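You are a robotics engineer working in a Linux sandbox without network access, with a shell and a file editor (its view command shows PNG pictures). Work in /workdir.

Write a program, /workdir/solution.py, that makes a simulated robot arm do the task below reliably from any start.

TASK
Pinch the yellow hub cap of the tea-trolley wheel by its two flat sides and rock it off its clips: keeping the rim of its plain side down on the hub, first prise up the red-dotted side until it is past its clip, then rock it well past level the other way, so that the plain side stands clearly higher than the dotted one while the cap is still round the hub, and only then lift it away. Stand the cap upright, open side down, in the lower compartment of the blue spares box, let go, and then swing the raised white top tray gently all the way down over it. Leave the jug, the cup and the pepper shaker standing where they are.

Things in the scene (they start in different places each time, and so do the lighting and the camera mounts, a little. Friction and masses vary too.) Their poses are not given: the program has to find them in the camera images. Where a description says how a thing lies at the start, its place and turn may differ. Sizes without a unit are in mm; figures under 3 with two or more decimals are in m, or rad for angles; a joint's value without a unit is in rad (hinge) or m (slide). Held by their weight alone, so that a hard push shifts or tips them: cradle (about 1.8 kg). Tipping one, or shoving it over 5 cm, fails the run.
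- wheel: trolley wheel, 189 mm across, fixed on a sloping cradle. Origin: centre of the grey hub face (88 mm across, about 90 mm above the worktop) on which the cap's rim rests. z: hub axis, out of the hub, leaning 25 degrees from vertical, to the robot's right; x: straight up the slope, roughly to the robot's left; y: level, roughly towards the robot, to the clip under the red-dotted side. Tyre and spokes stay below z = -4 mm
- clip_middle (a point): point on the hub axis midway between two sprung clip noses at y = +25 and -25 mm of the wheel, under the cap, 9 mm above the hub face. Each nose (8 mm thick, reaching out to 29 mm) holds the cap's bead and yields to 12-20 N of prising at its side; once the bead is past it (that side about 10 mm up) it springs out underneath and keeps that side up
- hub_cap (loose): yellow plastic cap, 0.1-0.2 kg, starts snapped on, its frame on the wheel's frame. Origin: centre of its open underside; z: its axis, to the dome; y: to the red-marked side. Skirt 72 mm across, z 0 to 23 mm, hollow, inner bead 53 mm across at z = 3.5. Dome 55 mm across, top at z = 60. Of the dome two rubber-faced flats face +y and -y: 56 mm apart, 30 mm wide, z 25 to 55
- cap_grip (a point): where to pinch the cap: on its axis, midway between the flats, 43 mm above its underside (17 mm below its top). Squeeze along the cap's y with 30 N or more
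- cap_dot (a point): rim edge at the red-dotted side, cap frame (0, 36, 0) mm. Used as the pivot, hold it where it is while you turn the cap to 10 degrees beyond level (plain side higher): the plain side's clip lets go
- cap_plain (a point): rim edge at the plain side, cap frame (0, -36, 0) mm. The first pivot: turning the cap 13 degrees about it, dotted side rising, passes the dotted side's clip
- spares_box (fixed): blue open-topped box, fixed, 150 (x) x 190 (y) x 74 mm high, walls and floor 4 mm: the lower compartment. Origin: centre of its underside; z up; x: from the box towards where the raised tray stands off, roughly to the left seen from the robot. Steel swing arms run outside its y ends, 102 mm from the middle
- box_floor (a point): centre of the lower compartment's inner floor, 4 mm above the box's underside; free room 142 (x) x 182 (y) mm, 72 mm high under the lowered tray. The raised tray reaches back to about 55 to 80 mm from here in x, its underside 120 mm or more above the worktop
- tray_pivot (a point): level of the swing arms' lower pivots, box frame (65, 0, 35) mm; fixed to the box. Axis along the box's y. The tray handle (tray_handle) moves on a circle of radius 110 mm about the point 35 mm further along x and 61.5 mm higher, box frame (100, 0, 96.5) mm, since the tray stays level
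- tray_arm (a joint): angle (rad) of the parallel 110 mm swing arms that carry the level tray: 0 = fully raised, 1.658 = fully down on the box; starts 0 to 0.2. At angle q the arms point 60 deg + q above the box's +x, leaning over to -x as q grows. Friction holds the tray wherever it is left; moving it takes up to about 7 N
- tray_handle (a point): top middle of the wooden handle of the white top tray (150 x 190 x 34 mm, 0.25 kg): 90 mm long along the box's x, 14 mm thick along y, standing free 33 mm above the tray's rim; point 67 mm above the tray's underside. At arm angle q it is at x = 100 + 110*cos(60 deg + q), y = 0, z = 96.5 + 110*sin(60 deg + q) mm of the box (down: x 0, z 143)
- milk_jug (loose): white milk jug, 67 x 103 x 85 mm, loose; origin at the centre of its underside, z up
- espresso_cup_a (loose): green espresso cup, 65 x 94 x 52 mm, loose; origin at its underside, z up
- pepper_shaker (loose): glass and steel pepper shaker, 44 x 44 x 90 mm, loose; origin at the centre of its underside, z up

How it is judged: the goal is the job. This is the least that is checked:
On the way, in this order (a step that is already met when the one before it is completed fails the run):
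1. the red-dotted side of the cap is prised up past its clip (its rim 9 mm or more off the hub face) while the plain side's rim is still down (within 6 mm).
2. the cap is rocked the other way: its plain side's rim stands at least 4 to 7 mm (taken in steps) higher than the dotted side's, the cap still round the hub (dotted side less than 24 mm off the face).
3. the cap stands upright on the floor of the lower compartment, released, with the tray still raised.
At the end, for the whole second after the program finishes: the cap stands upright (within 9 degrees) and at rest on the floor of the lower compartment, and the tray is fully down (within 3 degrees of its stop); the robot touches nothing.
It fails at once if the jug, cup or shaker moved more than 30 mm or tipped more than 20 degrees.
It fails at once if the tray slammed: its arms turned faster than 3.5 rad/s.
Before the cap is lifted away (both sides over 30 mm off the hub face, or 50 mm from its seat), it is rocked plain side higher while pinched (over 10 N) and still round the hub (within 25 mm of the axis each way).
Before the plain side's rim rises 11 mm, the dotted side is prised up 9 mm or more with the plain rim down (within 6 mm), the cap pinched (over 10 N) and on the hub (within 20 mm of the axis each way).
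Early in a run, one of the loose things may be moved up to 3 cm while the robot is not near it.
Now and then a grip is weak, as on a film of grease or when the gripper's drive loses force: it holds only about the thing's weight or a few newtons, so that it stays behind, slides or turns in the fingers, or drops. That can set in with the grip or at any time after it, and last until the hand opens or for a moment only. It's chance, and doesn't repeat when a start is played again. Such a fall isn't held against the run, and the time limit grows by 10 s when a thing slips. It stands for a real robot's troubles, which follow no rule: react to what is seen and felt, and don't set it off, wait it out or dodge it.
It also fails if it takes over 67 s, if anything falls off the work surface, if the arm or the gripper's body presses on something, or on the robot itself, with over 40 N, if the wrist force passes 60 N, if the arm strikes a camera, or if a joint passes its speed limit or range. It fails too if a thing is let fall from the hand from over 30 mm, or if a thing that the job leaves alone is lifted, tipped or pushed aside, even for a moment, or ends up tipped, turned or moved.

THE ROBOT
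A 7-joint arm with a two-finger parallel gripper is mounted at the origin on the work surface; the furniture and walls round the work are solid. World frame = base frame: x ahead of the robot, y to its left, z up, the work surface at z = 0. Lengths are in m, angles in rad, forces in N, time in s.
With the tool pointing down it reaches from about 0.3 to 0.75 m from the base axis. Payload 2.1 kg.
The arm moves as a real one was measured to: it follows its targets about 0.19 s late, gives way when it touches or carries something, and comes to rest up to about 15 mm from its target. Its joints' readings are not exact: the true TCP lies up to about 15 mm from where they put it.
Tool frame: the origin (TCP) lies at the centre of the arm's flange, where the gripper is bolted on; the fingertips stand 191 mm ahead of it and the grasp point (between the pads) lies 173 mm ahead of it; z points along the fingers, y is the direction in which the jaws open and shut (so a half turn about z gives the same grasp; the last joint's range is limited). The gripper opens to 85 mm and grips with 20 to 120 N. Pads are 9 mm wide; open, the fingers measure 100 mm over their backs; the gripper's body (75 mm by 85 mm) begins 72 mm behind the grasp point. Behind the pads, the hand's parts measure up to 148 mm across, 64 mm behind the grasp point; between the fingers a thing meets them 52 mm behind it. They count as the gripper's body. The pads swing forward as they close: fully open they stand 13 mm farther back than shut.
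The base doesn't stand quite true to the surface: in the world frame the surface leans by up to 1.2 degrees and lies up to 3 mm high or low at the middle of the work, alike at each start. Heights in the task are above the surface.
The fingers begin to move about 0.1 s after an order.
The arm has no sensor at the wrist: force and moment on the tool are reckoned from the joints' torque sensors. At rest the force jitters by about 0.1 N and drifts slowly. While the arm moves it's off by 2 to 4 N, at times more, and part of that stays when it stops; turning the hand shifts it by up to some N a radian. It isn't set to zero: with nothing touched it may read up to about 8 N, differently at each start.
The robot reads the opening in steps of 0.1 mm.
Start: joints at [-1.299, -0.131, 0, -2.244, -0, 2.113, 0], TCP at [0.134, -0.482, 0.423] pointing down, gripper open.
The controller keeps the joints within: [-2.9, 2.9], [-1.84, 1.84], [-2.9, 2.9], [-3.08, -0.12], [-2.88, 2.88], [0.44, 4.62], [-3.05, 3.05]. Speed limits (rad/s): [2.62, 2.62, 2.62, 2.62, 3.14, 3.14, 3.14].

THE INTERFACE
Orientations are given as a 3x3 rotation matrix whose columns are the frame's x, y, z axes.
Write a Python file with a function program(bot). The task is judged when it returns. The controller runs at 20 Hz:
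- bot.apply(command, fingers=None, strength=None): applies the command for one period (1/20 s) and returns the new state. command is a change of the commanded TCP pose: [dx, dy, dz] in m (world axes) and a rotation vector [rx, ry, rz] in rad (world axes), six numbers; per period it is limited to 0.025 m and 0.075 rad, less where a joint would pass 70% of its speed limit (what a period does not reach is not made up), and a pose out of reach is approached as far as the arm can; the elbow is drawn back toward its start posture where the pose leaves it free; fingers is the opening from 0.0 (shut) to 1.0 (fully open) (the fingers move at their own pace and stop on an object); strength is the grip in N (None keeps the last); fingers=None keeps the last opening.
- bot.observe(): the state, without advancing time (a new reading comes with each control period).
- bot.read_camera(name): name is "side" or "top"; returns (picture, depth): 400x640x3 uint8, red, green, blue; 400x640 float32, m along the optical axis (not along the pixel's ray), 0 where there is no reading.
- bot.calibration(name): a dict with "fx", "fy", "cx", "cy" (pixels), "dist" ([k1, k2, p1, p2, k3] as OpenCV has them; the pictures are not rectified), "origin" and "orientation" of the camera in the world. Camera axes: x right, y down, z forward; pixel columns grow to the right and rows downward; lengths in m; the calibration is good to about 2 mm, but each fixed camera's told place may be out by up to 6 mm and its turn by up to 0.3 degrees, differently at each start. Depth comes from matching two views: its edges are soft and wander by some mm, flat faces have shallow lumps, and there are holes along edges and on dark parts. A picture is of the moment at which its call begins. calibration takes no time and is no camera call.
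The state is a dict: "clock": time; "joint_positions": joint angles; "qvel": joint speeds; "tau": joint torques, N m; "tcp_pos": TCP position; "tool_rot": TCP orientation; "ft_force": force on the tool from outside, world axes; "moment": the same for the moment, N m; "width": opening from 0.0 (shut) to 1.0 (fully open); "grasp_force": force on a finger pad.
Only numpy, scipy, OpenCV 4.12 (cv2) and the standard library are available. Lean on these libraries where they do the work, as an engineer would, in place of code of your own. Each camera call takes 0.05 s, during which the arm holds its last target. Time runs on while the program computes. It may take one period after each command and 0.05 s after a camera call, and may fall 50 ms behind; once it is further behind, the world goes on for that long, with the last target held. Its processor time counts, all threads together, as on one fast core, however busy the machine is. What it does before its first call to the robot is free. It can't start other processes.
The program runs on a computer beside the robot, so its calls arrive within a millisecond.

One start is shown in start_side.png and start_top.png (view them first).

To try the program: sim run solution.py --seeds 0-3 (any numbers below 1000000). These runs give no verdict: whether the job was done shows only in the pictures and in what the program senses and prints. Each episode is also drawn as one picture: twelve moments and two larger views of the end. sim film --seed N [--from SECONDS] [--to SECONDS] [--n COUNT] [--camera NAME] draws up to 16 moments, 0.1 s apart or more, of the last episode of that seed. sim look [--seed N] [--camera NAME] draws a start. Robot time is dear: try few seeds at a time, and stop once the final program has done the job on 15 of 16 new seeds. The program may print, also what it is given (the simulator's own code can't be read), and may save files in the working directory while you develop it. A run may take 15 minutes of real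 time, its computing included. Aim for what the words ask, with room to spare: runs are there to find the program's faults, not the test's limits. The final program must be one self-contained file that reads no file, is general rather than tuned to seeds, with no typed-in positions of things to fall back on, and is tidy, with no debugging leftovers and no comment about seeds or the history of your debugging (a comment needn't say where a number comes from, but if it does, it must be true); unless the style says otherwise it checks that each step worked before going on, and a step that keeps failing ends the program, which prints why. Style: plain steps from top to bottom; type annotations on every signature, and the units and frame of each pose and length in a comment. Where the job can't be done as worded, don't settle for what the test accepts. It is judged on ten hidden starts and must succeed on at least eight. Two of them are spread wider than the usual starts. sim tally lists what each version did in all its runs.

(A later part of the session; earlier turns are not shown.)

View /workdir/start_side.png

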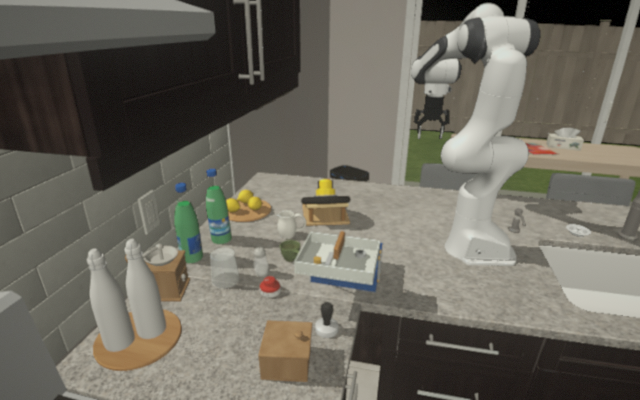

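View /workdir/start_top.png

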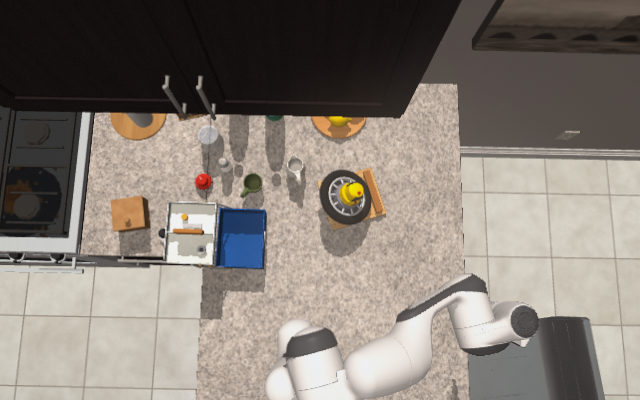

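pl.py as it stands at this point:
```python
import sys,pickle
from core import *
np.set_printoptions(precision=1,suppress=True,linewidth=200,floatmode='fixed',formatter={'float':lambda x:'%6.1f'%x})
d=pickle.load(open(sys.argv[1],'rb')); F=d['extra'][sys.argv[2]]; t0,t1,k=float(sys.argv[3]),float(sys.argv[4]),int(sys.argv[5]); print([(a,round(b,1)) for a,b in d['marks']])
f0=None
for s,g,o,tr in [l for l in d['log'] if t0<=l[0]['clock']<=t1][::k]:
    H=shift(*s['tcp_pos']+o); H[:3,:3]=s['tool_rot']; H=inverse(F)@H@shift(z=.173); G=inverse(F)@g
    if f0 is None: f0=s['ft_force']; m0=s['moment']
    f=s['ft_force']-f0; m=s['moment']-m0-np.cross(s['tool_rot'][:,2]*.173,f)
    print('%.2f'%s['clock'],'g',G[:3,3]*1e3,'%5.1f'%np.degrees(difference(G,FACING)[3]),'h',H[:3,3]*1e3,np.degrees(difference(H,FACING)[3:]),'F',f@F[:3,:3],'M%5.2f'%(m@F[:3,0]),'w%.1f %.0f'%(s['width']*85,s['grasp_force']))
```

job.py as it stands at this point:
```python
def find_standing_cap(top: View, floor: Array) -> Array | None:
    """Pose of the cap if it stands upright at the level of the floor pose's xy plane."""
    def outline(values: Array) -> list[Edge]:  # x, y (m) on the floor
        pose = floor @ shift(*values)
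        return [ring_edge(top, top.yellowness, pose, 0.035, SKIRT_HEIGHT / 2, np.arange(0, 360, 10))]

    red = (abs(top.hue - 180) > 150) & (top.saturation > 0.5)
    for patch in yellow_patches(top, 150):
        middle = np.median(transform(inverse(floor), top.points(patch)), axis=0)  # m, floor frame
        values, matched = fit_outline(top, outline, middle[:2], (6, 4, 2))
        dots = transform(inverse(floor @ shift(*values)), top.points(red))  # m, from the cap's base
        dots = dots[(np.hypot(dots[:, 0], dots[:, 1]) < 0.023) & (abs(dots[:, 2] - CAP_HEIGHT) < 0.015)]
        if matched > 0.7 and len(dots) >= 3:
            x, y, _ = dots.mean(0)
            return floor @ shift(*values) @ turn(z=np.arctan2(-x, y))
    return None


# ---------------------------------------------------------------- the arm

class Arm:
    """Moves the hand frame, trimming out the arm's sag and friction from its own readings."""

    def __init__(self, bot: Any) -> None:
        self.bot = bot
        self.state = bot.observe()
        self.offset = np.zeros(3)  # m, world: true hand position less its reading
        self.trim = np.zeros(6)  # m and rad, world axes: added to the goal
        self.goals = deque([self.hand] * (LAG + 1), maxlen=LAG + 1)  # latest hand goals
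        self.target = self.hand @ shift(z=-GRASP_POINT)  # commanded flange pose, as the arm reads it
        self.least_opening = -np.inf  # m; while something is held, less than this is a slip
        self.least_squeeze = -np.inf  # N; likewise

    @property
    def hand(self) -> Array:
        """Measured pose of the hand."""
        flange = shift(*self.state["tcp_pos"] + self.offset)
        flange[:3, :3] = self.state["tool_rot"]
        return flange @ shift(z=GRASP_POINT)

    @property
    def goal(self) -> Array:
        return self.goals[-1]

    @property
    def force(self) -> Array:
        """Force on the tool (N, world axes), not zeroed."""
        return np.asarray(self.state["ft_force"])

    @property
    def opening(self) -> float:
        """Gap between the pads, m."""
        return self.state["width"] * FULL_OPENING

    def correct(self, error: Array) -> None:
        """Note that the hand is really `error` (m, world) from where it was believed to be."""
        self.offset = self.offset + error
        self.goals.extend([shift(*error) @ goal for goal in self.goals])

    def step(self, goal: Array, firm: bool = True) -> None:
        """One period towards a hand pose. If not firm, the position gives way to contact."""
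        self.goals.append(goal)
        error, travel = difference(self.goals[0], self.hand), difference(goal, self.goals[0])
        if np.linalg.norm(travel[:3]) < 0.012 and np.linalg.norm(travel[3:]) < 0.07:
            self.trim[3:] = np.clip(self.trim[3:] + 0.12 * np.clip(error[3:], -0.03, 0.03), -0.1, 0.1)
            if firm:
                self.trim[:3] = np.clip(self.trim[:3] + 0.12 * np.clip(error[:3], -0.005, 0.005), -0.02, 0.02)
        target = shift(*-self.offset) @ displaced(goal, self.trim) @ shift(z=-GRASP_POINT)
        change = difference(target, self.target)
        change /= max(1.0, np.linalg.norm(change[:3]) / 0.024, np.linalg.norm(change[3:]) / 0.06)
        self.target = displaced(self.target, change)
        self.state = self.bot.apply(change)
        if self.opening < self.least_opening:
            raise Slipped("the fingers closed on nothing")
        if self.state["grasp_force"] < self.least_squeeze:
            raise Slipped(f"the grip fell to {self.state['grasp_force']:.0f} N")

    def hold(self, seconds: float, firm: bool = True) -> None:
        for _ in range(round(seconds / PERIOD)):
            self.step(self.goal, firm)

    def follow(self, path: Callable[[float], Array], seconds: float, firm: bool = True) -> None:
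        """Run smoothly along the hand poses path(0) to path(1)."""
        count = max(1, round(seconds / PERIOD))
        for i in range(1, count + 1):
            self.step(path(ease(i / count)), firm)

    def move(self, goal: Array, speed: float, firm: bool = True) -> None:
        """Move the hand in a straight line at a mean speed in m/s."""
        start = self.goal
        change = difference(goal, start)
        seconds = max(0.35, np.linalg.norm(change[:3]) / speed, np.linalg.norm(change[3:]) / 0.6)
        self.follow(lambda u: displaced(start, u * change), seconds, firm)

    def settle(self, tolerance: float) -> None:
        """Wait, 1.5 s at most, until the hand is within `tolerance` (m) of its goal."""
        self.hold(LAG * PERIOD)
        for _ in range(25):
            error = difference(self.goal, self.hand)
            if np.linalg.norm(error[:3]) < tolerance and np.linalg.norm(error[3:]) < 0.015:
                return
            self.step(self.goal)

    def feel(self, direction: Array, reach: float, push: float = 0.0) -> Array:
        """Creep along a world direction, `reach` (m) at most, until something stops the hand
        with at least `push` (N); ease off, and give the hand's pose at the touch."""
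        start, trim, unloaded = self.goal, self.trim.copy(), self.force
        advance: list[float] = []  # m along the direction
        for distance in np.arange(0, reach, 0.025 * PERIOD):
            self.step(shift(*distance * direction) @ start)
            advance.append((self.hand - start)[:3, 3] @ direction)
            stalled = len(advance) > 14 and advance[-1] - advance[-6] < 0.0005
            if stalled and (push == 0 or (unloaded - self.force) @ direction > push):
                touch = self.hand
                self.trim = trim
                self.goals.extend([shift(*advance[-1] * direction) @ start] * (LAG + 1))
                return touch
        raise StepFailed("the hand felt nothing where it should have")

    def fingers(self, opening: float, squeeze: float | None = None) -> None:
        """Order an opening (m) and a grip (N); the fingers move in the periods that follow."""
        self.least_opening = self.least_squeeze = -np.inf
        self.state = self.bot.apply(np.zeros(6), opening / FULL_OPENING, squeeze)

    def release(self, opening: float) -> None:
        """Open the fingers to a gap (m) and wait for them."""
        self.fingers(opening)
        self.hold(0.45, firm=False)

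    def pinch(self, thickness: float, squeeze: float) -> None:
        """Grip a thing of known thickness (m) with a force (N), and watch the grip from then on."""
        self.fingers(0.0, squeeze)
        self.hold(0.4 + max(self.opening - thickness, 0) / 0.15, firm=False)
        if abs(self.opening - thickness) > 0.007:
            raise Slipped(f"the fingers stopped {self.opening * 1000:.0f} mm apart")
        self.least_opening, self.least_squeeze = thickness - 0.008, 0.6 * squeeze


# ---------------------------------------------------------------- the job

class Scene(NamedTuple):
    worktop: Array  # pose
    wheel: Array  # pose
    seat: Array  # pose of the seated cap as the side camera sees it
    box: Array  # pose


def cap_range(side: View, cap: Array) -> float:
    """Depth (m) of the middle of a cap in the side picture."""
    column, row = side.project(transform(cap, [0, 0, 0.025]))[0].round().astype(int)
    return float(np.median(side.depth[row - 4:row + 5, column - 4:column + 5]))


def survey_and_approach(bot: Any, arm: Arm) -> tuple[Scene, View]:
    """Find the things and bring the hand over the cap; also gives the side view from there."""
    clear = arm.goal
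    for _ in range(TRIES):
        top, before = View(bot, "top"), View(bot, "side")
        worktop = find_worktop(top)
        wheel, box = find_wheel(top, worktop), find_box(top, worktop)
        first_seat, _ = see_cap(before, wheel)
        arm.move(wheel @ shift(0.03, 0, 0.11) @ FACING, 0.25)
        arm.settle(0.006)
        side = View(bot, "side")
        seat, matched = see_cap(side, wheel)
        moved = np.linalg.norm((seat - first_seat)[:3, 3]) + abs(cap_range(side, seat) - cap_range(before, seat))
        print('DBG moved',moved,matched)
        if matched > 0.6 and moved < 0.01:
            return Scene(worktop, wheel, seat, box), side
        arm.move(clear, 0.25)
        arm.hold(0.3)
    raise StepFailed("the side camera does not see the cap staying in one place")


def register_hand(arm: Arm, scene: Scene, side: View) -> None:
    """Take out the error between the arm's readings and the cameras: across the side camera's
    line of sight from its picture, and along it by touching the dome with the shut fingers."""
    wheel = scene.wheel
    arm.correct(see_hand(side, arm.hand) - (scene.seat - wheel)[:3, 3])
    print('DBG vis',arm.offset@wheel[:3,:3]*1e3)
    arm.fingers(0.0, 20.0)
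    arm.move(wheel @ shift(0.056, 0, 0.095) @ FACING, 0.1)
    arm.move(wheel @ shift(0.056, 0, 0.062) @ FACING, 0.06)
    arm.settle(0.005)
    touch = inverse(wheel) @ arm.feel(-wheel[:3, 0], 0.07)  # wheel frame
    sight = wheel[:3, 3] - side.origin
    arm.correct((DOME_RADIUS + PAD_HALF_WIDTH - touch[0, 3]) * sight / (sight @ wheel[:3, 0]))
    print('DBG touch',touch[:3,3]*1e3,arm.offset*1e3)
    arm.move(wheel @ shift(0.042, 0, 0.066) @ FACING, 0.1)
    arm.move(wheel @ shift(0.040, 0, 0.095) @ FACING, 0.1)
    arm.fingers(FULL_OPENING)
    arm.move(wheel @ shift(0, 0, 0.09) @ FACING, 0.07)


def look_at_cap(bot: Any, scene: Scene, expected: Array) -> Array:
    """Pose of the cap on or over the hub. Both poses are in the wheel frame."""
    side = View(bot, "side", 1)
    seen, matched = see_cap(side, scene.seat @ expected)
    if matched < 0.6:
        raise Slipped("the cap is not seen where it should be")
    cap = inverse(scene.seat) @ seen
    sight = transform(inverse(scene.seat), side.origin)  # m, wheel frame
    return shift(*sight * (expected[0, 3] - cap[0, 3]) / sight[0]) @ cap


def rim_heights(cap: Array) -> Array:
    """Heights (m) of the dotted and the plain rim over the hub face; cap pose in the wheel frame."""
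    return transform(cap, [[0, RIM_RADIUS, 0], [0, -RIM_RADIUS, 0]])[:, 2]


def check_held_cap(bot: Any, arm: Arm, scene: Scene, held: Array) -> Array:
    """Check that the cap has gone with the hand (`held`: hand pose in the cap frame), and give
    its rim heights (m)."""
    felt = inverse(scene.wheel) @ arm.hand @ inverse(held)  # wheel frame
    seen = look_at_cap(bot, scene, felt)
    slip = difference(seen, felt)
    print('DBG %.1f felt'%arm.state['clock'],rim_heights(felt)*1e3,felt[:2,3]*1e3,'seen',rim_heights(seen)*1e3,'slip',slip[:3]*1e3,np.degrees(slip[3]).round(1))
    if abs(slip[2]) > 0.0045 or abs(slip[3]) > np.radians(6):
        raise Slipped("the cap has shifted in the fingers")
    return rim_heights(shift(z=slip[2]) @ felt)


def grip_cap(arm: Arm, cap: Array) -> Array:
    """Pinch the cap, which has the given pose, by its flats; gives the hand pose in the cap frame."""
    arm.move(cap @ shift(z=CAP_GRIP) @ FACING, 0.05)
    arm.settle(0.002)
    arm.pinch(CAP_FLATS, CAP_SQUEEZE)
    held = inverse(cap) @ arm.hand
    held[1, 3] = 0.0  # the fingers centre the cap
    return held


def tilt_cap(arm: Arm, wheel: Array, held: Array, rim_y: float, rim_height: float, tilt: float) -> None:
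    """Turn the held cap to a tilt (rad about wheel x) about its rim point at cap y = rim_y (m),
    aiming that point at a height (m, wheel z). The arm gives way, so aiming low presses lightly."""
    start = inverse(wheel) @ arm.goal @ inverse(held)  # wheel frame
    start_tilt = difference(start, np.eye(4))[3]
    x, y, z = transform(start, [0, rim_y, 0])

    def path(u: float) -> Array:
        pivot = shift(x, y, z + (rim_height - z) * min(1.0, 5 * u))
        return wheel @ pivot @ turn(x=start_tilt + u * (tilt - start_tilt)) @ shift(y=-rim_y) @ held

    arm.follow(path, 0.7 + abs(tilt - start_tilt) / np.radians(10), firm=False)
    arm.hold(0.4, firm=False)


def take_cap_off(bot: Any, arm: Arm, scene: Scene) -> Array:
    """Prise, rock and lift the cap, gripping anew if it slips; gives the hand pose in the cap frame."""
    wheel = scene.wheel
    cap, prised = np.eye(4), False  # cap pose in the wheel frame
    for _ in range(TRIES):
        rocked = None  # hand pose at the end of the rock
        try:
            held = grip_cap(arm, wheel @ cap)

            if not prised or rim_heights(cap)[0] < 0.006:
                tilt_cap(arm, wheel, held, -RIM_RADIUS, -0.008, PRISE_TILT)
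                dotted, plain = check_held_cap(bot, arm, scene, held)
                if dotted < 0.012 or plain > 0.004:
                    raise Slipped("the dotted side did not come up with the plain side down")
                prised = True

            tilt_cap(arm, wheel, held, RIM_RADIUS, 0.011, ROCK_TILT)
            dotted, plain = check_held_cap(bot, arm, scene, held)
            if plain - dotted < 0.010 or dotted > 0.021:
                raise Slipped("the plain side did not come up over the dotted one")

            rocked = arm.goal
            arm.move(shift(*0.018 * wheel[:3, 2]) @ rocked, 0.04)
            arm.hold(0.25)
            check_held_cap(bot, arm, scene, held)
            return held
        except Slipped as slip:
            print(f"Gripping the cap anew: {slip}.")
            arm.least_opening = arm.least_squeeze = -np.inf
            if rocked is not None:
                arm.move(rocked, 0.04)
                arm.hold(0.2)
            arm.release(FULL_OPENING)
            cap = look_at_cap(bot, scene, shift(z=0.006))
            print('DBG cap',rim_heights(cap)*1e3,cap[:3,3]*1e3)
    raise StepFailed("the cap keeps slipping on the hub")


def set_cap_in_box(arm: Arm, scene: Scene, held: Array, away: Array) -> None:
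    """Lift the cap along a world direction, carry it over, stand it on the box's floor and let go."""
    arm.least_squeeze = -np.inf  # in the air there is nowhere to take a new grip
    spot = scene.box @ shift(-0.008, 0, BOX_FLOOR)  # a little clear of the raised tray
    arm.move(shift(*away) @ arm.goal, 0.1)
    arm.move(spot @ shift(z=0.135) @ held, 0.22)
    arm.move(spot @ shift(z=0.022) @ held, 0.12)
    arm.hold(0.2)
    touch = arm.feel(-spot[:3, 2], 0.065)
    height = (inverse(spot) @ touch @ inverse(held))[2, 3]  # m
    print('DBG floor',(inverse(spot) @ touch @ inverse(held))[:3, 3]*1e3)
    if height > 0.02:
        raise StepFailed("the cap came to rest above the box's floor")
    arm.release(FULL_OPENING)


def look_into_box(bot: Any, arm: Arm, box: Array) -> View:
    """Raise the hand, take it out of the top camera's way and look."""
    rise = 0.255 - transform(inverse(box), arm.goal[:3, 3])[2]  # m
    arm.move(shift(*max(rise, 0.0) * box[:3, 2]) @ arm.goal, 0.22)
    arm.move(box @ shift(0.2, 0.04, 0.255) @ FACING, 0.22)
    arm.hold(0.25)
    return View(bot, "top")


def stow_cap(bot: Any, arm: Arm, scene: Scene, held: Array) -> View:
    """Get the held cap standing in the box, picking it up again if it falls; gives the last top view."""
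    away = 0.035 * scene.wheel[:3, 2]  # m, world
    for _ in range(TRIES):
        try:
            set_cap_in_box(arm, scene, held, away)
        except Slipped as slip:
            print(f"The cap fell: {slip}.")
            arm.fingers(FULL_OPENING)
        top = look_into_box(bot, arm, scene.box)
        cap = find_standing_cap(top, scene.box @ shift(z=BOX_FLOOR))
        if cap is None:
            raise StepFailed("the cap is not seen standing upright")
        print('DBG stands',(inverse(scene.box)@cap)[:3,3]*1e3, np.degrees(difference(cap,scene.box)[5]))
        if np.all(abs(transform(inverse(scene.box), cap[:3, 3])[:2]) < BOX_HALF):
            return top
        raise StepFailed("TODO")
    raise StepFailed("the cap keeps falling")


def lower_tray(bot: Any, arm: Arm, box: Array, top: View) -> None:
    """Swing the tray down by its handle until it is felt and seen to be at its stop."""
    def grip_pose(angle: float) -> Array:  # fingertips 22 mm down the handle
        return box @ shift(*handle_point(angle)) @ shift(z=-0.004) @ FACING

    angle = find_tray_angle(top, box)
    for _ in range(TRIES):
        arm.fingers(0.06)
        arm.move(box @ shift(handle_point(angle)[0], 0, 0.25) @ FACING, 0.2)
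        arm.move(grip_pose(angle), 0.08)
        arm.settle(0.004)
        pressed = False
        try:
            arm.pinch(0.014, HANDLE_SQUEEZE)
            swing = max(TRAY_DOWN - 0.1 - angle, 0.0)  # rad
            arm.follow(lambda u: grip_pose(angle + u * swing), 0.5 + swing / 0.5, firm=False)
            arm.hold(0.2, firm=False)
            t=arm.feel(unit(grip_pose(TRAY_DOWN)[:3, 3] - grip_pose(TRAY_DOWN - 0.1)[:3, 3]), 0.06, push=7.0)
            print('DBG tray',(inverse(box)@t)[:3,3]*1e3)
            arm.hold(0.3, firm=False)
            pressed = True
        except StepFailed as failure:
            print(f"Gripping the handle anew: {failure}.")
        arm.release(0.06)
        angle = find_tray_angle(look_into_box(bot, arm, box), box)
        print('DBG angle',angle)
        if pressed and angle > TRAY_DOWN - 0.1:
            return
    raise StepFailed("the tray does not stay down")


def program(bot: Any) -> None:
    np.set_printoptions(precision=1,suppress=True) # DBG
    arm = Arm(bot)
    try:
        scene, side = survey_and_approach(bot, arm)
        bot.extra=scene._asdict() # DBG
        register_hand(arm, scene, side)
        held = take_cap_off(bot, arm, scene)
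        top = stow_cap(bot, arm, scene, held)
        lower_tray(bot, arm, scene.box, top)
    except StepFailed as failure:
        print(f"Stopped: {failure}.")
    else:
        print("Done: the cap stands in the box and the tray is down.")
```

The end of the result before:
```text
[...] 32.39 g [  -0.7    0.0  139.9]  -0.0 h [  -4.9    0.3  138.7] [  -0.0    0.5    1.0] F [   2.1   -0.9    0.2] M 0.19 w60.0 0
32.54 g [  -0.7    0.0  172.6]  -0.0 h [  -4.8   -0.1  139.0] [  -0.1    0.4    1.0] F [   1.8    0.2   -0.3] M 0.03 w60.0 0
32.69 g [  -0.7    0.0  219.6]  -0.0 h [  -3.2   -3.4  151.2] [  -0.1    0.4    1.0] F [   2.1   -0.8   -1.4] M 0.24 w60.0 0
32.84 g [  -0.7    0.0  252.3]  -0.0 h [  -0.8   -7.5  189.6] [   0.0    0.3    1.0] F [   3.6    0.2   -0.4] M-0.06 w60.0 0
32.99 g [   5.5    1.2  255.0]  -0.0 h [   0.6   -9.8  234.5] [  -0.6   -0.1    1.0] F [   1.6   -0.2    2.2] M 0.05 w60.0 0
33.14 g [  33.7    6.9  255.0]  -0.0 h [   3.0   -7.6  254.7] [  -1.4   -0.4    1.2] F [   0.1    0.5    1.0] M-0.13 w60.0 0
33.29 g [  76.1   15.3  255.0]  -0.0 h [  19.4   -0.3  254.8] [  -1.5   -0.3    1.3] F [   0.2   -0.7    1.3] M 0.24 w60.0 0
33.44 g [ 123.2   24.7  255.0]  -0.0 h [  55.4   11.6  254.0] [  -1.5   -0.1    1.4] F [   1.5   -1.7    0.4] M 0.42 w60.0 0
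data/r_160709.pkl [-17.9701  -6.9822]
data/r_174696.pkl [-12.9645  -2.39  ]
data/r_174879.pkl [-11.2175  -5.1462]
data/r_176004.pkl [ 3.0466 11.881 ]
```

```bash
cd /workdir; cat > t9.py <<'E'
import sys,pickle,cv2,numpy as np
W=[]
for f in sys.argv[1:]:
  d=pickle.load(open(f,'rb'))
  for n,t,r in [p for p in d['pics'] if p[0]=='top' and p[1]>5][::2][:2]: W.append(cv2.resize(r[0][150:300,130:330,::-1],None,fx=2.4,fy=2.4,interpolation=cv2.INTER_CUBIC))
W+= [W[0]*0]*(-len(W)%4)
cv2.imwrite('z.png',np.vstack([np.hstack(W[i:i+4]) for i in range(0,len(W),4)]))
E
python3 t9.py data/r_*
cat > two.py <<'E'
def program(bot):
    np.set_printoptions(precision=1,suppress=True)
    arm=Arm(bot); scene,side=survey_and_approach(bot,arm); wheel=scene.wheel
    arm.correct(see_hand(side, arm.hand) - (scene.seat - wheel)[:3, 3]); arm.fingers(0.,20.)
    for sg in (1,-1):
        arm.move(wheel @ shift(sg*0.056, 0, 0.1) @ FACING, 0.1); arm.move(wheel @ shift(sg*0.062, 0, 0.062) @ FACING, 0.06); arm.settle(0.005)
        print((inverse(wheel) @ arm.feel(-sg*wheel[:3, 0], 0.07))[:3,3]*1e3)
        arm.move(shift(*sg*.012*wheel[:3,0])@arm.goal,.1); arm.move(shift(*.04*wheel[:3,2])@arm.goal,.1)
E
cat core.py job.py two.py > dev.py; sim run dev.py --seeds 1,2 || sim run dev.py --seeds 1-2
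```

View /workdir/z.png

```text
seed 1: stopped at 12.62 s: the program stopped with an error, or used up its computing time (12.62 s, 0.17 s of it while the program computed)
  peaks (forces smoothed over 0.04 s; joint_speed as a share of its limit): {'wrist_N': 8.46, 'joint_speed': 0.18}
  printed:
    Traceback (most recent call last):
      File "/workdir/dev.py", line 742, in program
        print((inverse(wheel) @ arm.feel(-sg*wheel[:3, 0], 0.07))[:3,3]*1e3)
                                ~~~~~~~~^^^^^^^^^^^^^^^^^^^^^^^^
      File "/workdir/dev.py", line 478, in feel
        raise StepFailed("the hand felt nothing where it should have")
    program.StepFailed: the hand felt nothing where it should have
    DBG moved 0.00301330337921417 1.0
    [15.8 -4.4 61.6]
seed 2: stopped at 12.09 s: the program stopped with an error, or used up its computing time (12.09 s, 0.19 s of it while the program computed)
  peaks (forces smoothed over 0.04 s; joint_speed as a share of its limit): {'wrist_N': 6.82, 'joint_speed': 0.28}
  printed:
    Traceback (most recent call last):
      File "/workdir/dev.py", line 742, in program
        print((inverse(wheel) @ arm.feel(-sg*wheel[:3, 0], 0.07))[:3,3]*1e3)
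                                ~~~~~~~~^^^^^^^^^^^^^^^^^^^^^^^^
      File "/workdir/dev.py", line 478, in feel
        raise StepFailed("the hand felt nothing where it should have")
    program.StepFailed: the hand felt nothing where it should have
    DBG moved 0.0007110879824357611 1.0
    [17.6 -1.6 61.8]
seed 1 drawn, picture: /workdir/pics/film_22_1.png
seed 2 drawn, picture: /workdir/pics/film_22_2.png
2 run
```

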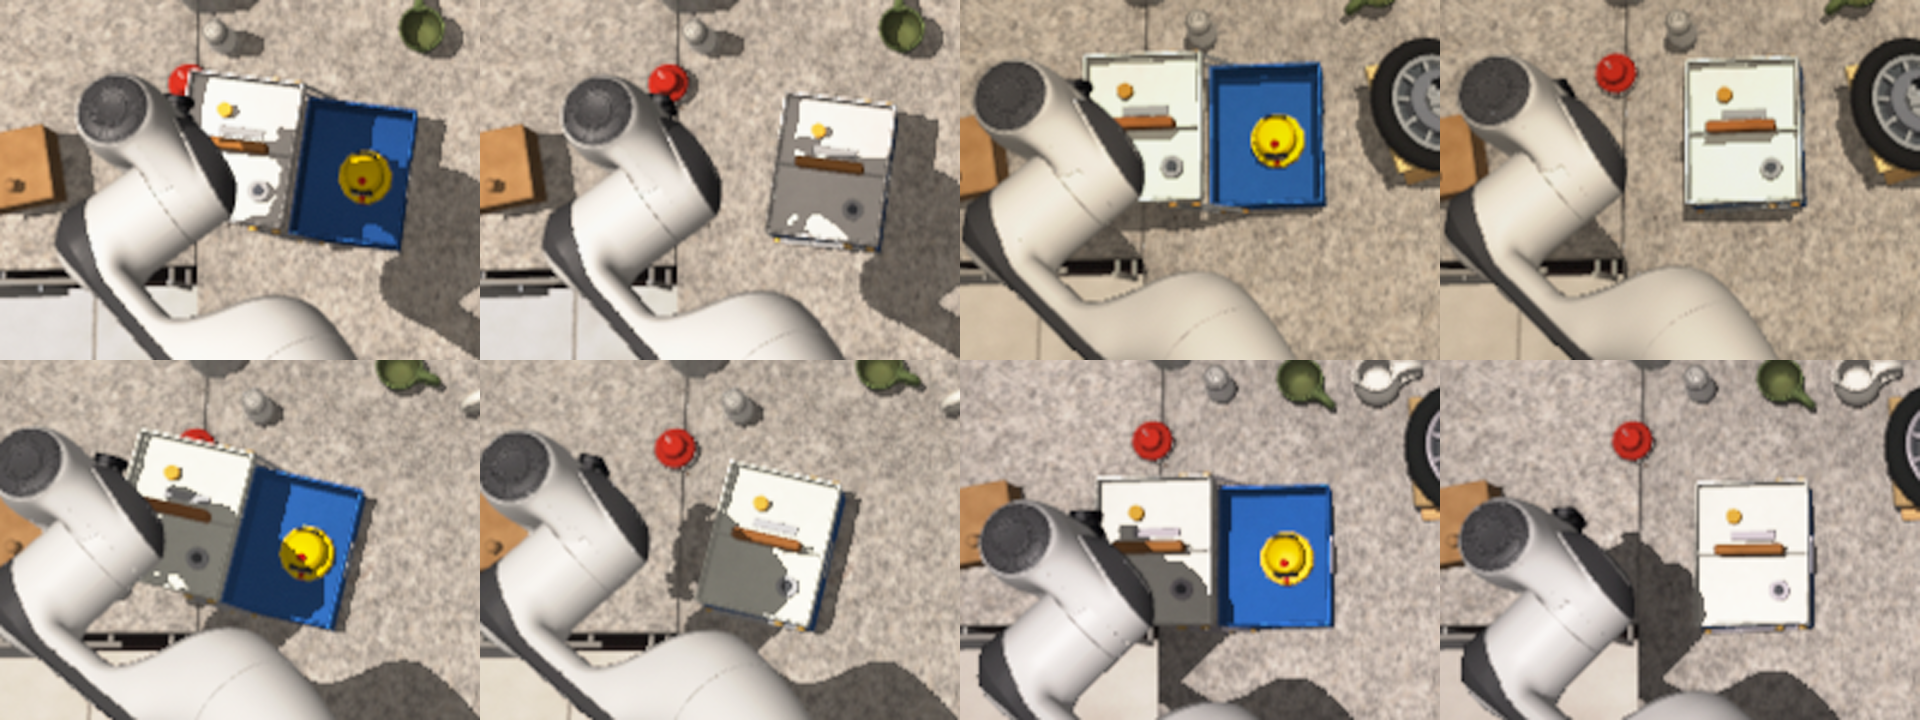

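```bash
cd /workdir; sim film --seed 2 --from 7 --to 12 --n 6 --camera top;  sim film --seed 2 --from 7 --to 12 --n 6 --camera side; ls -t pics | head -3
```

```text
picture: /workdir/pics/part_0_2.png
picture: /workdir/pics/part_1_2.png
part_1_2.png
part_0_2.png
film_22_2.png
```

View /workdir/pics/part_0_2.png

View /workdir/pics/part_1_2.png

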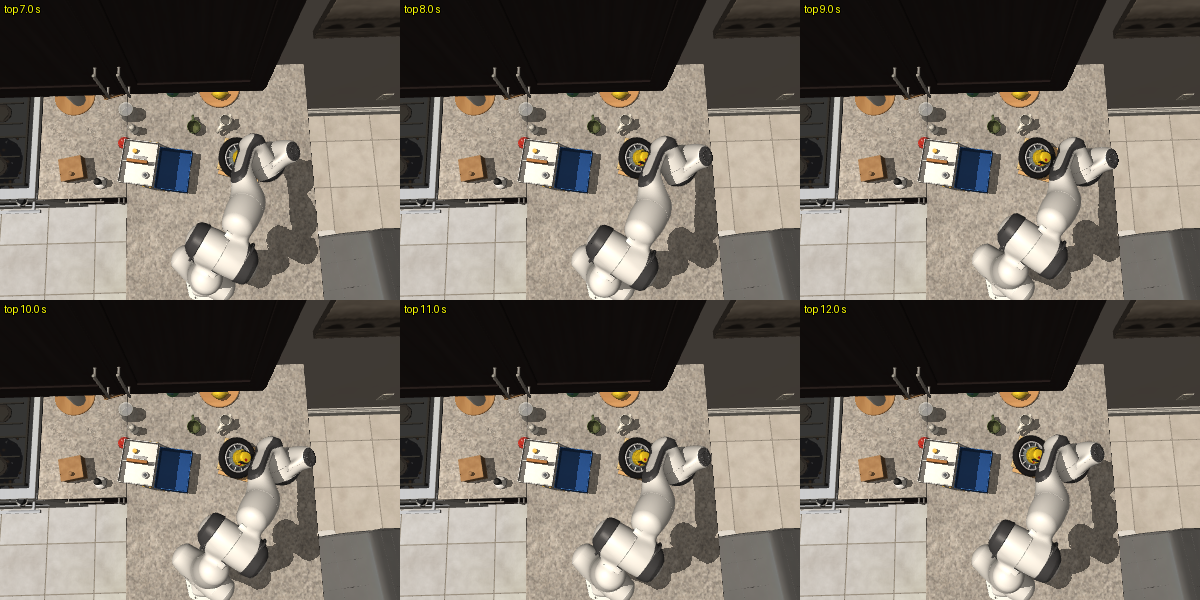

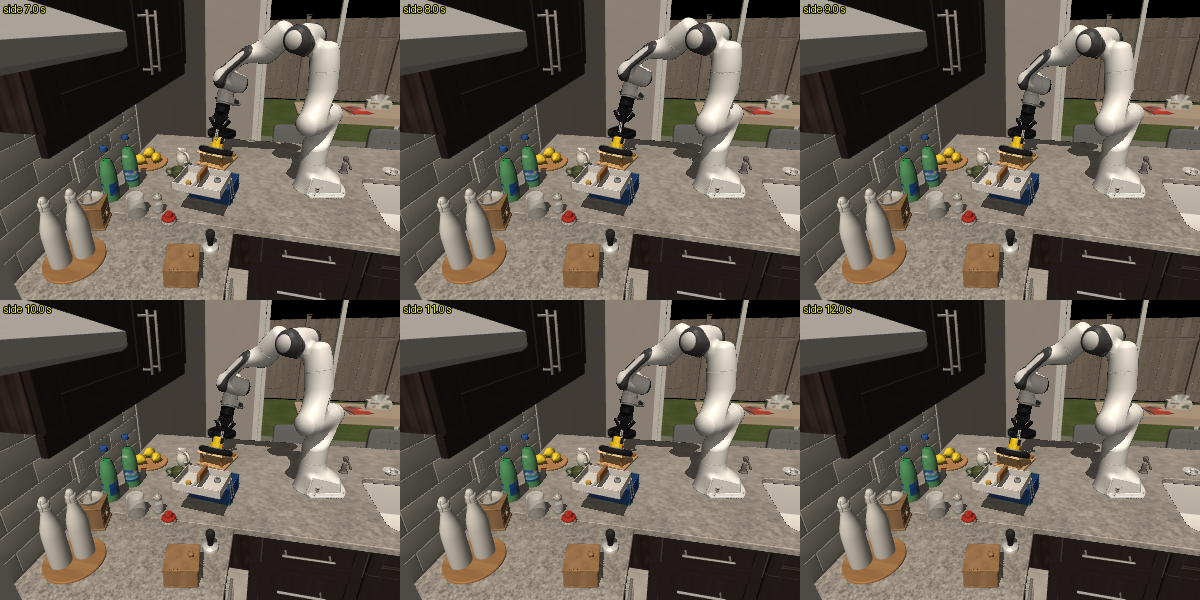

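```bash
cd /workdir; python3 - <<'E'
s=open('job.py').read()
a=s.index("    def feel("); b=s.index("    def fingers(")
s=s[:a]+'''    def feel(self, direction: Array, reach: float, limit: float, stall_counts: bool = True) -> Array:
        """Creep along a world direction, `reach` (m) at most, until something stops the hand or
        pushes back with `limit` (N); ease off, and give the hand's pose at the touch."""
        start, trim = self.goal, self.trim.copy()
        advance: list[float] = []  # m along the direction
        resistance: list[float] = []  # N against it
        for distance in np.arange(0, reach, 0.022 * PERIOD):
            self.step(shift(*distance * direction) @ start)
            advance.append((self.hand - start)[:3, 3] @ direction)
            resistance.append(-self.force @ direction)
            stalled = stall_counts and len(advance) > 12 and advance[-1] - advance[-4] < 0.0004
            if stalled or min(resistance[-2:]) - np.median(resistance) > limit:
                self.trim = trim
                self.goals.extend([shift(*advance[-1] * direction) @ start] * (LAG + 1))
                return self.hand
        raise StepFailed("the hand felt nothing where it should have")

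'''+s[b:]
s=s.replace("arm.feel(-wheel[:3, 0], 0.07)","arm.feel(-wheel[:3, 0], 0.07, 3.5)").replace("0.065)\n    height","0.065, 6.0)\n    height")
open('job.py','w').write(s)
E
sed -i 's/0.07))/0.07,3.5))/; s/sg\*0.062/(0.056 if sg>0 else -0.08)/; s/sg\*0.056/(0.056 if sg>0 else -0.08)/; s/    arm.correct/    bot.extra=scene._asdict(); arm.correct/' two.py; cat core.py job.py two.py wrap.py > dev.py; sim run dev.py --seeds 2; python3 pl.py data/r_160709.pkl wheel 4 12 2
```

```text
seed 2: ran (14.29 s, 0.19 s of it while the program computed)
  peaks (forces smoothed over 0.04 s; joint_speed as a share of its limit): {'wrist_N': 5.72, 'joint_speed': 0.28}
  printed:
    DBG moved 0.0016627381889847514 1.0
    [17.9 -0.4 61.7]
    [-31.8   1.   62.6]
    data/r_160709.pkl
seed 2 drawn, picture: /workdir/pics/film_23_2.png
1 run
[]
4.04 g [  56.0    0.0   62.0]   0.0 h [  57.7   -4.4   74.8] [  -0.1   -0.2   -0.3] F [   0.0    0.0    0.0] M 0.00 w0.0 0
4.14 g [  56.0    0.0   62.0]   0.0 h [  58.2   -3.5   68.6] [  -0.0   -0.2   -0.4] F [   0.2    0.5    0.6] M-0.03 w0.0 0
4.24 g [  56.0    0.0   62.0]   0.0 h [  58.0   -2.9   65.1] [   0.1   -0.1   -0.4] F [   1.0    1.6    0.8] M-0.27 w0.0 0
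4.34 g [  56.0    0.0   62.0]   0.0 h [  57.2   -2.4   63.8] [   0.1   -0.1   -0.5] F [   1.3    0.2    0.5] M 0.01 w0.0 0
4.44 g [  53.8    0.0   62.0]   0.0 h [  56.4   -2.1   63.5] [   0.1   -0.1   -0.6] F [   2.2   -0.2    0.8] M 0.10 w0.0 0
4.54 g [  51.6    0.0   62.0]   0.0 h [  55.3   -1.7   63.3] [   0.0   -0.0   -0.7] F [   2.6    0.1    1.2] M 0.05 w0.0 0
4.64 g [  49.4    0.0   62.0]   0.0 h [  53.8   -1.2   63.2] [  -0.0   -0.0   -0.9] F [   2.7   -0.1    0.7] M 0.05 w0.0 0
4.74 g [  47.2    0.0   62.0]   0.0 h [  51.9   -0.6   63.2] [  -0.0    0.0   -0.9] F [   2.5   -0.3    0.3] M 0.09 w0.0 0
4.84 g [  45.0    0.0   62.0]   0.0 h [  49.9   -0.0   63.2] [  -0.1    0.0   -0.8] F [   2.4   -0.4   -0.1] M 0.06 w0.0 0
4.94 g [  42.8    0.0   62.0]   0.0 h [  47.7    0.4   63.1] [  -0.1    0.0   -0.6] F [   1.7   -0.3    0.2] M 0.08 w0.0 0
5.04 g [  40.6    0.0   62.0]   0.0 h [  45.5    0.6   62.8] [  -0.1   -0.0   -0.4] F [   1.9    0.3   -0.9] M-0.11 w0.0 0
5.14 g [  38.4    0.0   62.0]   0.0 h [  43.2    0.9   62.4] [  -0.1   -0.0   -0.3] F [   1.4    0.2   -0.4] M-0.08 w0.0 0
5.24 g [  36.2    0.0   62.0]   0.0 h [  40.9    1.2   61.9] [  -0.1   -0.1   -0.2] F [   1.2    1.1   -0.0] M-0.25 w0.0 0
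5.34 g [  34.0    0.0   62.0]   0.0 h [  38.7    1.5   61.5] [  -0.1   -0.1   -0.1] F [   1.2    1.3   -0.0] M-0.27 w0.0 0
5.44 g [  31.8    0.0   62.0]   0.0 h [  36.5    1.7   61.1] [  -0.1   -0.1   -0.1] F [   1.9    2.3   -0.0] M-0.50 w0.0 0
5.54 g [  29.6    0.0   62.0]   0.0 h [  34.3    2.0   60.9] [  -0.1   -0.1   -0.0] F [   1.3    2.5   -0.0] M-0.53 w0.0 0
5.64 g [  27.4    0.0   62.0]   0.0 h [  32.2    2.3   60.7] [  -0.1   -0.1   -0.0] F [   1.7    2.2   -0.1] M-0.50 w0.0 0
5.74 g [  25.2    0.0   62.0]   0.0 h [  30.2    2.6   60.6] [  -0.1   -0.1   -0.1] F [   1.2    1.6    0.3] M-0.34 w0.0 0
5.84 g [  23.0    0.0   62.0]   0.0 h [  28.1    2.8   60.6] [  -0.1   -0.1   -0.1] F [   1.2    1.9    0.9] M-0.35 w0.0 0
5.94 g [  20.8    0.0   62.0]   0.0 h [  26.1    3.0   60.6] [  -0.2   -0.1   -0.1] F [   1.7    2.5    0.5] M-0.49 w0.0 0
6.04 g [  18.6    0.0   62.0]   0.0 h [  24.1    2.8   60.8] [  -0.2   -0.1   -0.1] F [   1.8    2.3   -0.3] M-0.51 w0.0 0
6.14 g [  16.4    0.0   62.0]   0.0 h [  22.1    2.0   61.2] [  -0.3   -0.2   -0.1] F [   1.7    2.0   -0.3] M-0.45 w0.0 0
6.24 g [  14.2    0.0   62.0]   0.0 h [  20.0    0.9   61.5] [  -0.3   -0.2   -0.1] F [   1.5    1.1   -0.6] M-0.28 w0.0 0
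6.34 g [  12.0    0.0   62.0]   0.0 h [  18.0   -0.0   61.6] [  -0.4   -0.2   -0.1] F [   3.8    2.1    1.3] M 0.05 w-0.0 2
6.44 g [   9.8    0.0   62.0]   0.0 h [  18.0   -0.4   61.6] [  -0.4   -0.2   -0.0] F [   3.6    3.3    1.3] M 0.10 w-0.0 2
6.54 g [  18.6    0.0   62.0]   0.0 h [  17.8   -0.4   61.7] [  -0.4   -0.2    0.0] F [   5.0    3.4    1.6] M 0.06 w-0.0 3
6.64 g [  22.7    0.0   62.0]   0.0 h [  18.2   -0.4   61.5] [  -0.4   -0.2    0.1] F [   2.7    3.1    1.7] M-0.09 w-0.0 1
6.74 g [  27.6    0.0   62.0]   0.0 h [  19.6   -0.5   60.8] [  -0.3   -0.2    0.1] F [   0.1    0.5   -1.1] M-0.18 w0.0 0
6.84 g [  29.9    0.0   62.0]   0.0 h [  21.8   -0.6   59.8] [  -0.2   -0.2    0.1] F [  -0.3    0.2   -0.5] M-0.10 w0.0 0
6.94 g [  29.9    0.0   68.3]   0.0 h [  24.6   -0.8   58.4] [  -0.0   -0.2    0.0] F [   0.4    1.1   -1.1] M-0.34 w0.0 0
7.04 g [  29.9    0.0   82.0]   0.0 h [  26.5   -1.3   58.3] [   0.0   -0.2   -0.0] F [   0.3    1.5   -1.1] M-0.33 w0.0 0
7.14 g [  29.9    0.0   95.7]   0.0 h [  27.0   -3.4   62.9] [  -0.4   -0.1   -0.1] F [   1.3    1.7   -2.3] M-0.50 w0.0 0
7.24 g [  29.9    0.0  102.0]   0.0 h [  28.1   -5.6   73.2] [  -0.8   -0.4   -0.3] F [  -0.1    3.3   -1.8] M-0.83 w0.0 0
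7.34 g [  27.4    0.0  102.0]   0.0 h [  29.5   -7.6   86.0] [  -1.3   -0.7   -0.3] F [   0.6    3.1   -1.9] M-0.87 w0.0 0
7.44 g [  20.4    0.0  101.8]   0.0 h [  30.3   -8.7   95.0] [  -1.7   -0.8   -0.4] F [   1.1    1.7   -1.0] M-0.53 w0.0 0
7.54 g [   9.9    0.0  101.6]  -0.0 h [  28.8   -8.1   98.4] [  -1.8   -0.8   -0.5] F [   0.6    2.3   -1.5] M-0.61 w0.0 0
7.64 g [  -3.1    0.0  101.4]  -0.0 h [  23.9   -6.6   99.9] [  -1.8   -0.6   -0.8] F [   1.0    2.3   -1.4] M-0.61 w0.0 0
7.74 g [ -17.6    0.0  101.1]  -0.0 h [  15.5   -4.7  101.2] [  -1.8   -0.4   -1.3] F [   1.1    1.0   -1.6] M-0.33 w0.0 0
7.84 g [ -32.5    0.0  100.9]  -0.0 h [   3.8   -2.6  101.9] [  -1.8   -0.3   -1.7] F [   0.9    1.8   -1.4] M-0.45 w0.0 0
7.94 g [ -47.0    0.0  100.6]  -0.0 h [ -10.4   -1.1  102.2] [  -1.8   -0.3   -1.8] F [   0.5    1.5    0.1] M-0.26 w0.0 0
8.04 g [ -59.9    0.0  100.4]  -0.0 h [ -25.7   -0.4  102.1] [  -1.8   -0.3   -2.0] F [   1.7    1.0   -1.5] M-0.31 w0.0 0
8.14 g [ -70.4   -0.0  100.2]  -0.0 h [ -40.5   -0.1  101.7] [  -1.8   -0.3   -2.0] F [   0.7    2.5   -0.5] M-0.53 w0.0 0
8.24 g [ -77.4    0.0  100.0]  -0.0 h [ -53.5   -0.3  101.0] [  -1.8   -0.3   -2.1] F [   0.2    2.9   -1.3] M-0.69 w0.0 0
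8.34 g [ -80.0    0.0  100.0]  -0.0 h [ -64.0   -0.9  100.2] [  -1.8   -0.4   -2.1] F [  -0.2    1.8   -1.3] M-0.45 w0.0 0
8.44 g [ -80.0   -0.0   97.6]  -0.0 h [ -70.9   -1.7   99.4] [  -1.7   -0.4   -2.1] F [   0.4    0.0   -1.5] M-0.12 w0.0 0
8.54 g [ -80.0    0.0   91.4]  -0.0 h [ -74.4   -2.3   98.4] [  -1.6   -0.3   -2.0] F [  -0.3    0.8   -0.9] M-0.25 w0.0 0
8.64 g [ -80.0    0.0   83.2]  -0.0 h [ -75.7   -2.1   96.1] [  -1.3   -0.3   -1.7] F [  -0.8    0.6    0.1] M-0.15 w0.0 0
8.74 g [ -80.0    0.0   74.5]  -0.0 h [ -75.5   -1.2   91.8] [  -0.9   -0.5   -1.6] F [  -0.8    0.7   -0.6] M-0.22 w0.0 0
8.84 g [ -80.0    0.0   67.1]  -0.0 h [ -74.8   -0.6   85.7] [  -0.4   -0.7   -1.4] F [   0.1    0.4    0.2] M-0.07 w0.0 0
8.94 g [ -80.0    0.0   62.6]  -0.0 h [ -75.0   -1.3   78.6] [  -0.0   -0.7   -1.3] F [   0.2    0.1   -1.8] M-0.16 w0.0 0
9.04 g [ -80.0    0.0   62.0]  -0.0 h [ -75.6   -2.2   71.7] [   0.3   -0.6   -1.2] F [  -0.0    1.6   -1.1] M-0.43 w0.0 0
9.14 g [ -80.0    0.0   62.0]  -0.0 h [ -76.3   -2.7   66.5] [   0.5   -0.6   -1.2] F [  -0.6    1.5   -0.7] M-0.38 w0.0 0
9.24 g [ -80.0    0.0   62.0]  -0.0 h [ -77.2   -3.0   64.0] [   0.5   -0.5   -1.0] F [  -0.8    1.3   -1.1] M-0.37 w0.0 0
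9.34 g [ -80.0    0.0   62.0]  -0.0 h [ -78.2   -3.1   63.2] [   0.4   -0.4   -0.7] F [  -0.2    1.4   -0.6] M-0.36 w0.0 0
9.44 g [ -80.0    0.0   62.0]  -0.0 h [ -79.2   -3.0   62.8] [   0.3   -0.3   -0.5] F [  -0.3    1.6   -0.1] M-0.39 w0.0 0
9.54 g [ -77.8   -0.0   62.0]  -0.0 h [ -80.2   -2.6   62.3] [   0.2   -0.2   -0.3] F [  -1.0    2.1    0.3] M-0.43 w0.0 0
9.64 g [ -75.6    0.0   62.0]  -0.0 h [ -80.6   -2.1   61.5] [   0.1   -0.2   -0.2] F [  -0.2    1.9    0.7] M-0.35 w0.0 0
9.74 g [ -73.4    0.0   62.0]  -0.0 h [ -80.0   -2.0   60.3] [   0.1   -0.2   -0.1] F [  -0.2    1.7    0.3] M-0.35 w0.0 0
9.84 g [ -71.2    0.0   62.0]  -0.0 h [ -78.5   -2.2   59.0] [   0.2   -0.2    0.1] F [  -0.3    2.4    0.0] M-0.51 w0.0 0
9.94 g [ -69.0    0.0   62.0]  -0.0 h [ -76.6   -2.4   57.9] [   0.3   -0.2    0.3] F [  -1.3    2.2   -1.2] M-0.58 w0.0 0
10.04 g [ -66.8    0.0   62.0]  -0.0 h [ -74.4   -2.3   57.7] [   0.3   -0.2    0.5] F [  -0.8    2.1   -0.8] M-0.53 w0.0 0
10.14 g [ -64.6    0.0   62.0]  -0.0 h [ -71.9   -2.0   58.3] [   0.3   -0.1    0.7] F [  -1.4    1.2   -2.1] M-0.43 w0.0 0
10.24 g [ -62.4    0.0   62.0]  -0.0 h [ -69.4   -1.4   59.5] [   0.2   -0.1    0.9] F [  -1.9    1.2   -1.6] M-0.40 w0.0 0
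10.34 g [ -60.2    0.0   62.0]  -0.0 h [ -66.8   -0.8   60.8] [   0.1   -0.0    1.1] F [  -0.8    1.3   -2.1] M-0.45 w0.0 0
10.44 g [ -58.0    0.0   62.0]  -0.0 h [ -64.3   -0.0   61.9] [   0.1    0.0    1.2] F [  -1.2    0.6   -1.8] M-0.29 w0.0 0
10.54 g [ -55.8    0.0   62.0]  -0.0 h [ -61.7    0.6   62.7] [   0.0    0.1    1.1] F [  -1.5    1.5   -1.4] M-0.43 w0.0 0
10.64 g [ -53.6    0.0   62.0]  -0.0 h [ -59.1    1.1   63.2] [   0.0    0.1    0.9] F [  -1.2    1.0   -1.6] M-0.34 w0.0 0
10.74 g [ -51.4   -0.0   62.0]  -0.0 h [ -56.7    1.5   63.3] [   0.0    0.1    0.6] F [  -0.6    0.6   -1.9] M-0.26 w0.0 0
10.84 g [ -49.2    0.0   62.0]  -0.0 h [ -54.4    1.7   63.3] [   0.1    0.1    0.4] F [  -1.5    0.9   -1.0] M-0.29 w0.0 0
10.94 g [ -47.0    0.0   62.0]  -0.0 h [ -52.2    1.8   63.1] [   0.1    0.1    0.2] F [  -1.8    0.5   -1.5] M-0.23 w0.0 0
11.04 g [ -44.8    0.0   62.0]  -0.0 h [ -50.2    1.7   63.0] [   0.1    0.1    0.1] F [  -2.0    0.5   -1.1] M-0.19 w0.0 0
11.14 g [ -42.6    0.0   62.0]  -0.0 h [ -48.3    1.6   62.8] [   0.2    0.1    0.0] F [  -1.1    0.8   -1.0] M-0.25 w0.0 0
11.24 g [ -40.4    0.0   62.0]  -0.0 h [ -46.4    1.4   62.7] [   0.2    0.1   -0.0] F [  -0.8    1.2   -0.3] M-0.31 w0.0 0
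11.34 g [ -38.2    0.0   62.0]  -0.0 h [ -44.3    1.2   62.5] [   0.2    0.1   -0.0] F [  -1.1    0.9   -0.0] M-0.20 w0.0 0
11.44 g [ -36.0    0.0   62.0]  -0.0 h [ -42.0    1.0   62.3] [   0.2    0.2   -0.0] F [  -1.4    1.8    0.1] M-0.40 w0.0 0
11.54 g [ -33.8    0.0   62.0]  -0.0 h [ -39.6    0.8   62.2] [   0.2    0.2    0.0] F [  -1.5    1.5   -0.2] M-0.37 w0.0 0
11.64 g [ -31.6    0.0   62.0]  -0.0 h [ -37.2    0.7   62.1] [   0.3    0.3    0.1] F [  -0.9    1.7   -1.1] M-0.47 w0.0 0
11.74 g [ -29.4    0.0   62.0]  -0.0 h [ -35.3    0.6   62.1] [   0.2    0.4    0.1] F [  -1.9    1.1   -0.8] M-0.25 w0.0 1
11.84 g [ -27.2    0.0   62.0]  -0.0 h [ -34.2    0.7   62.1] [   0.2    0.4    0.1] F [  -1.7    0.5   -0.7] M-0.12 w0.0 1
11.94 g [ -25.0    0.0   62.0]  -0.0 h [ -33.1    0.9   62.1] [   0.2    0.5    0.0] F [  -2.3    0.5   -0.2] M-0.11 w0.0 1
```

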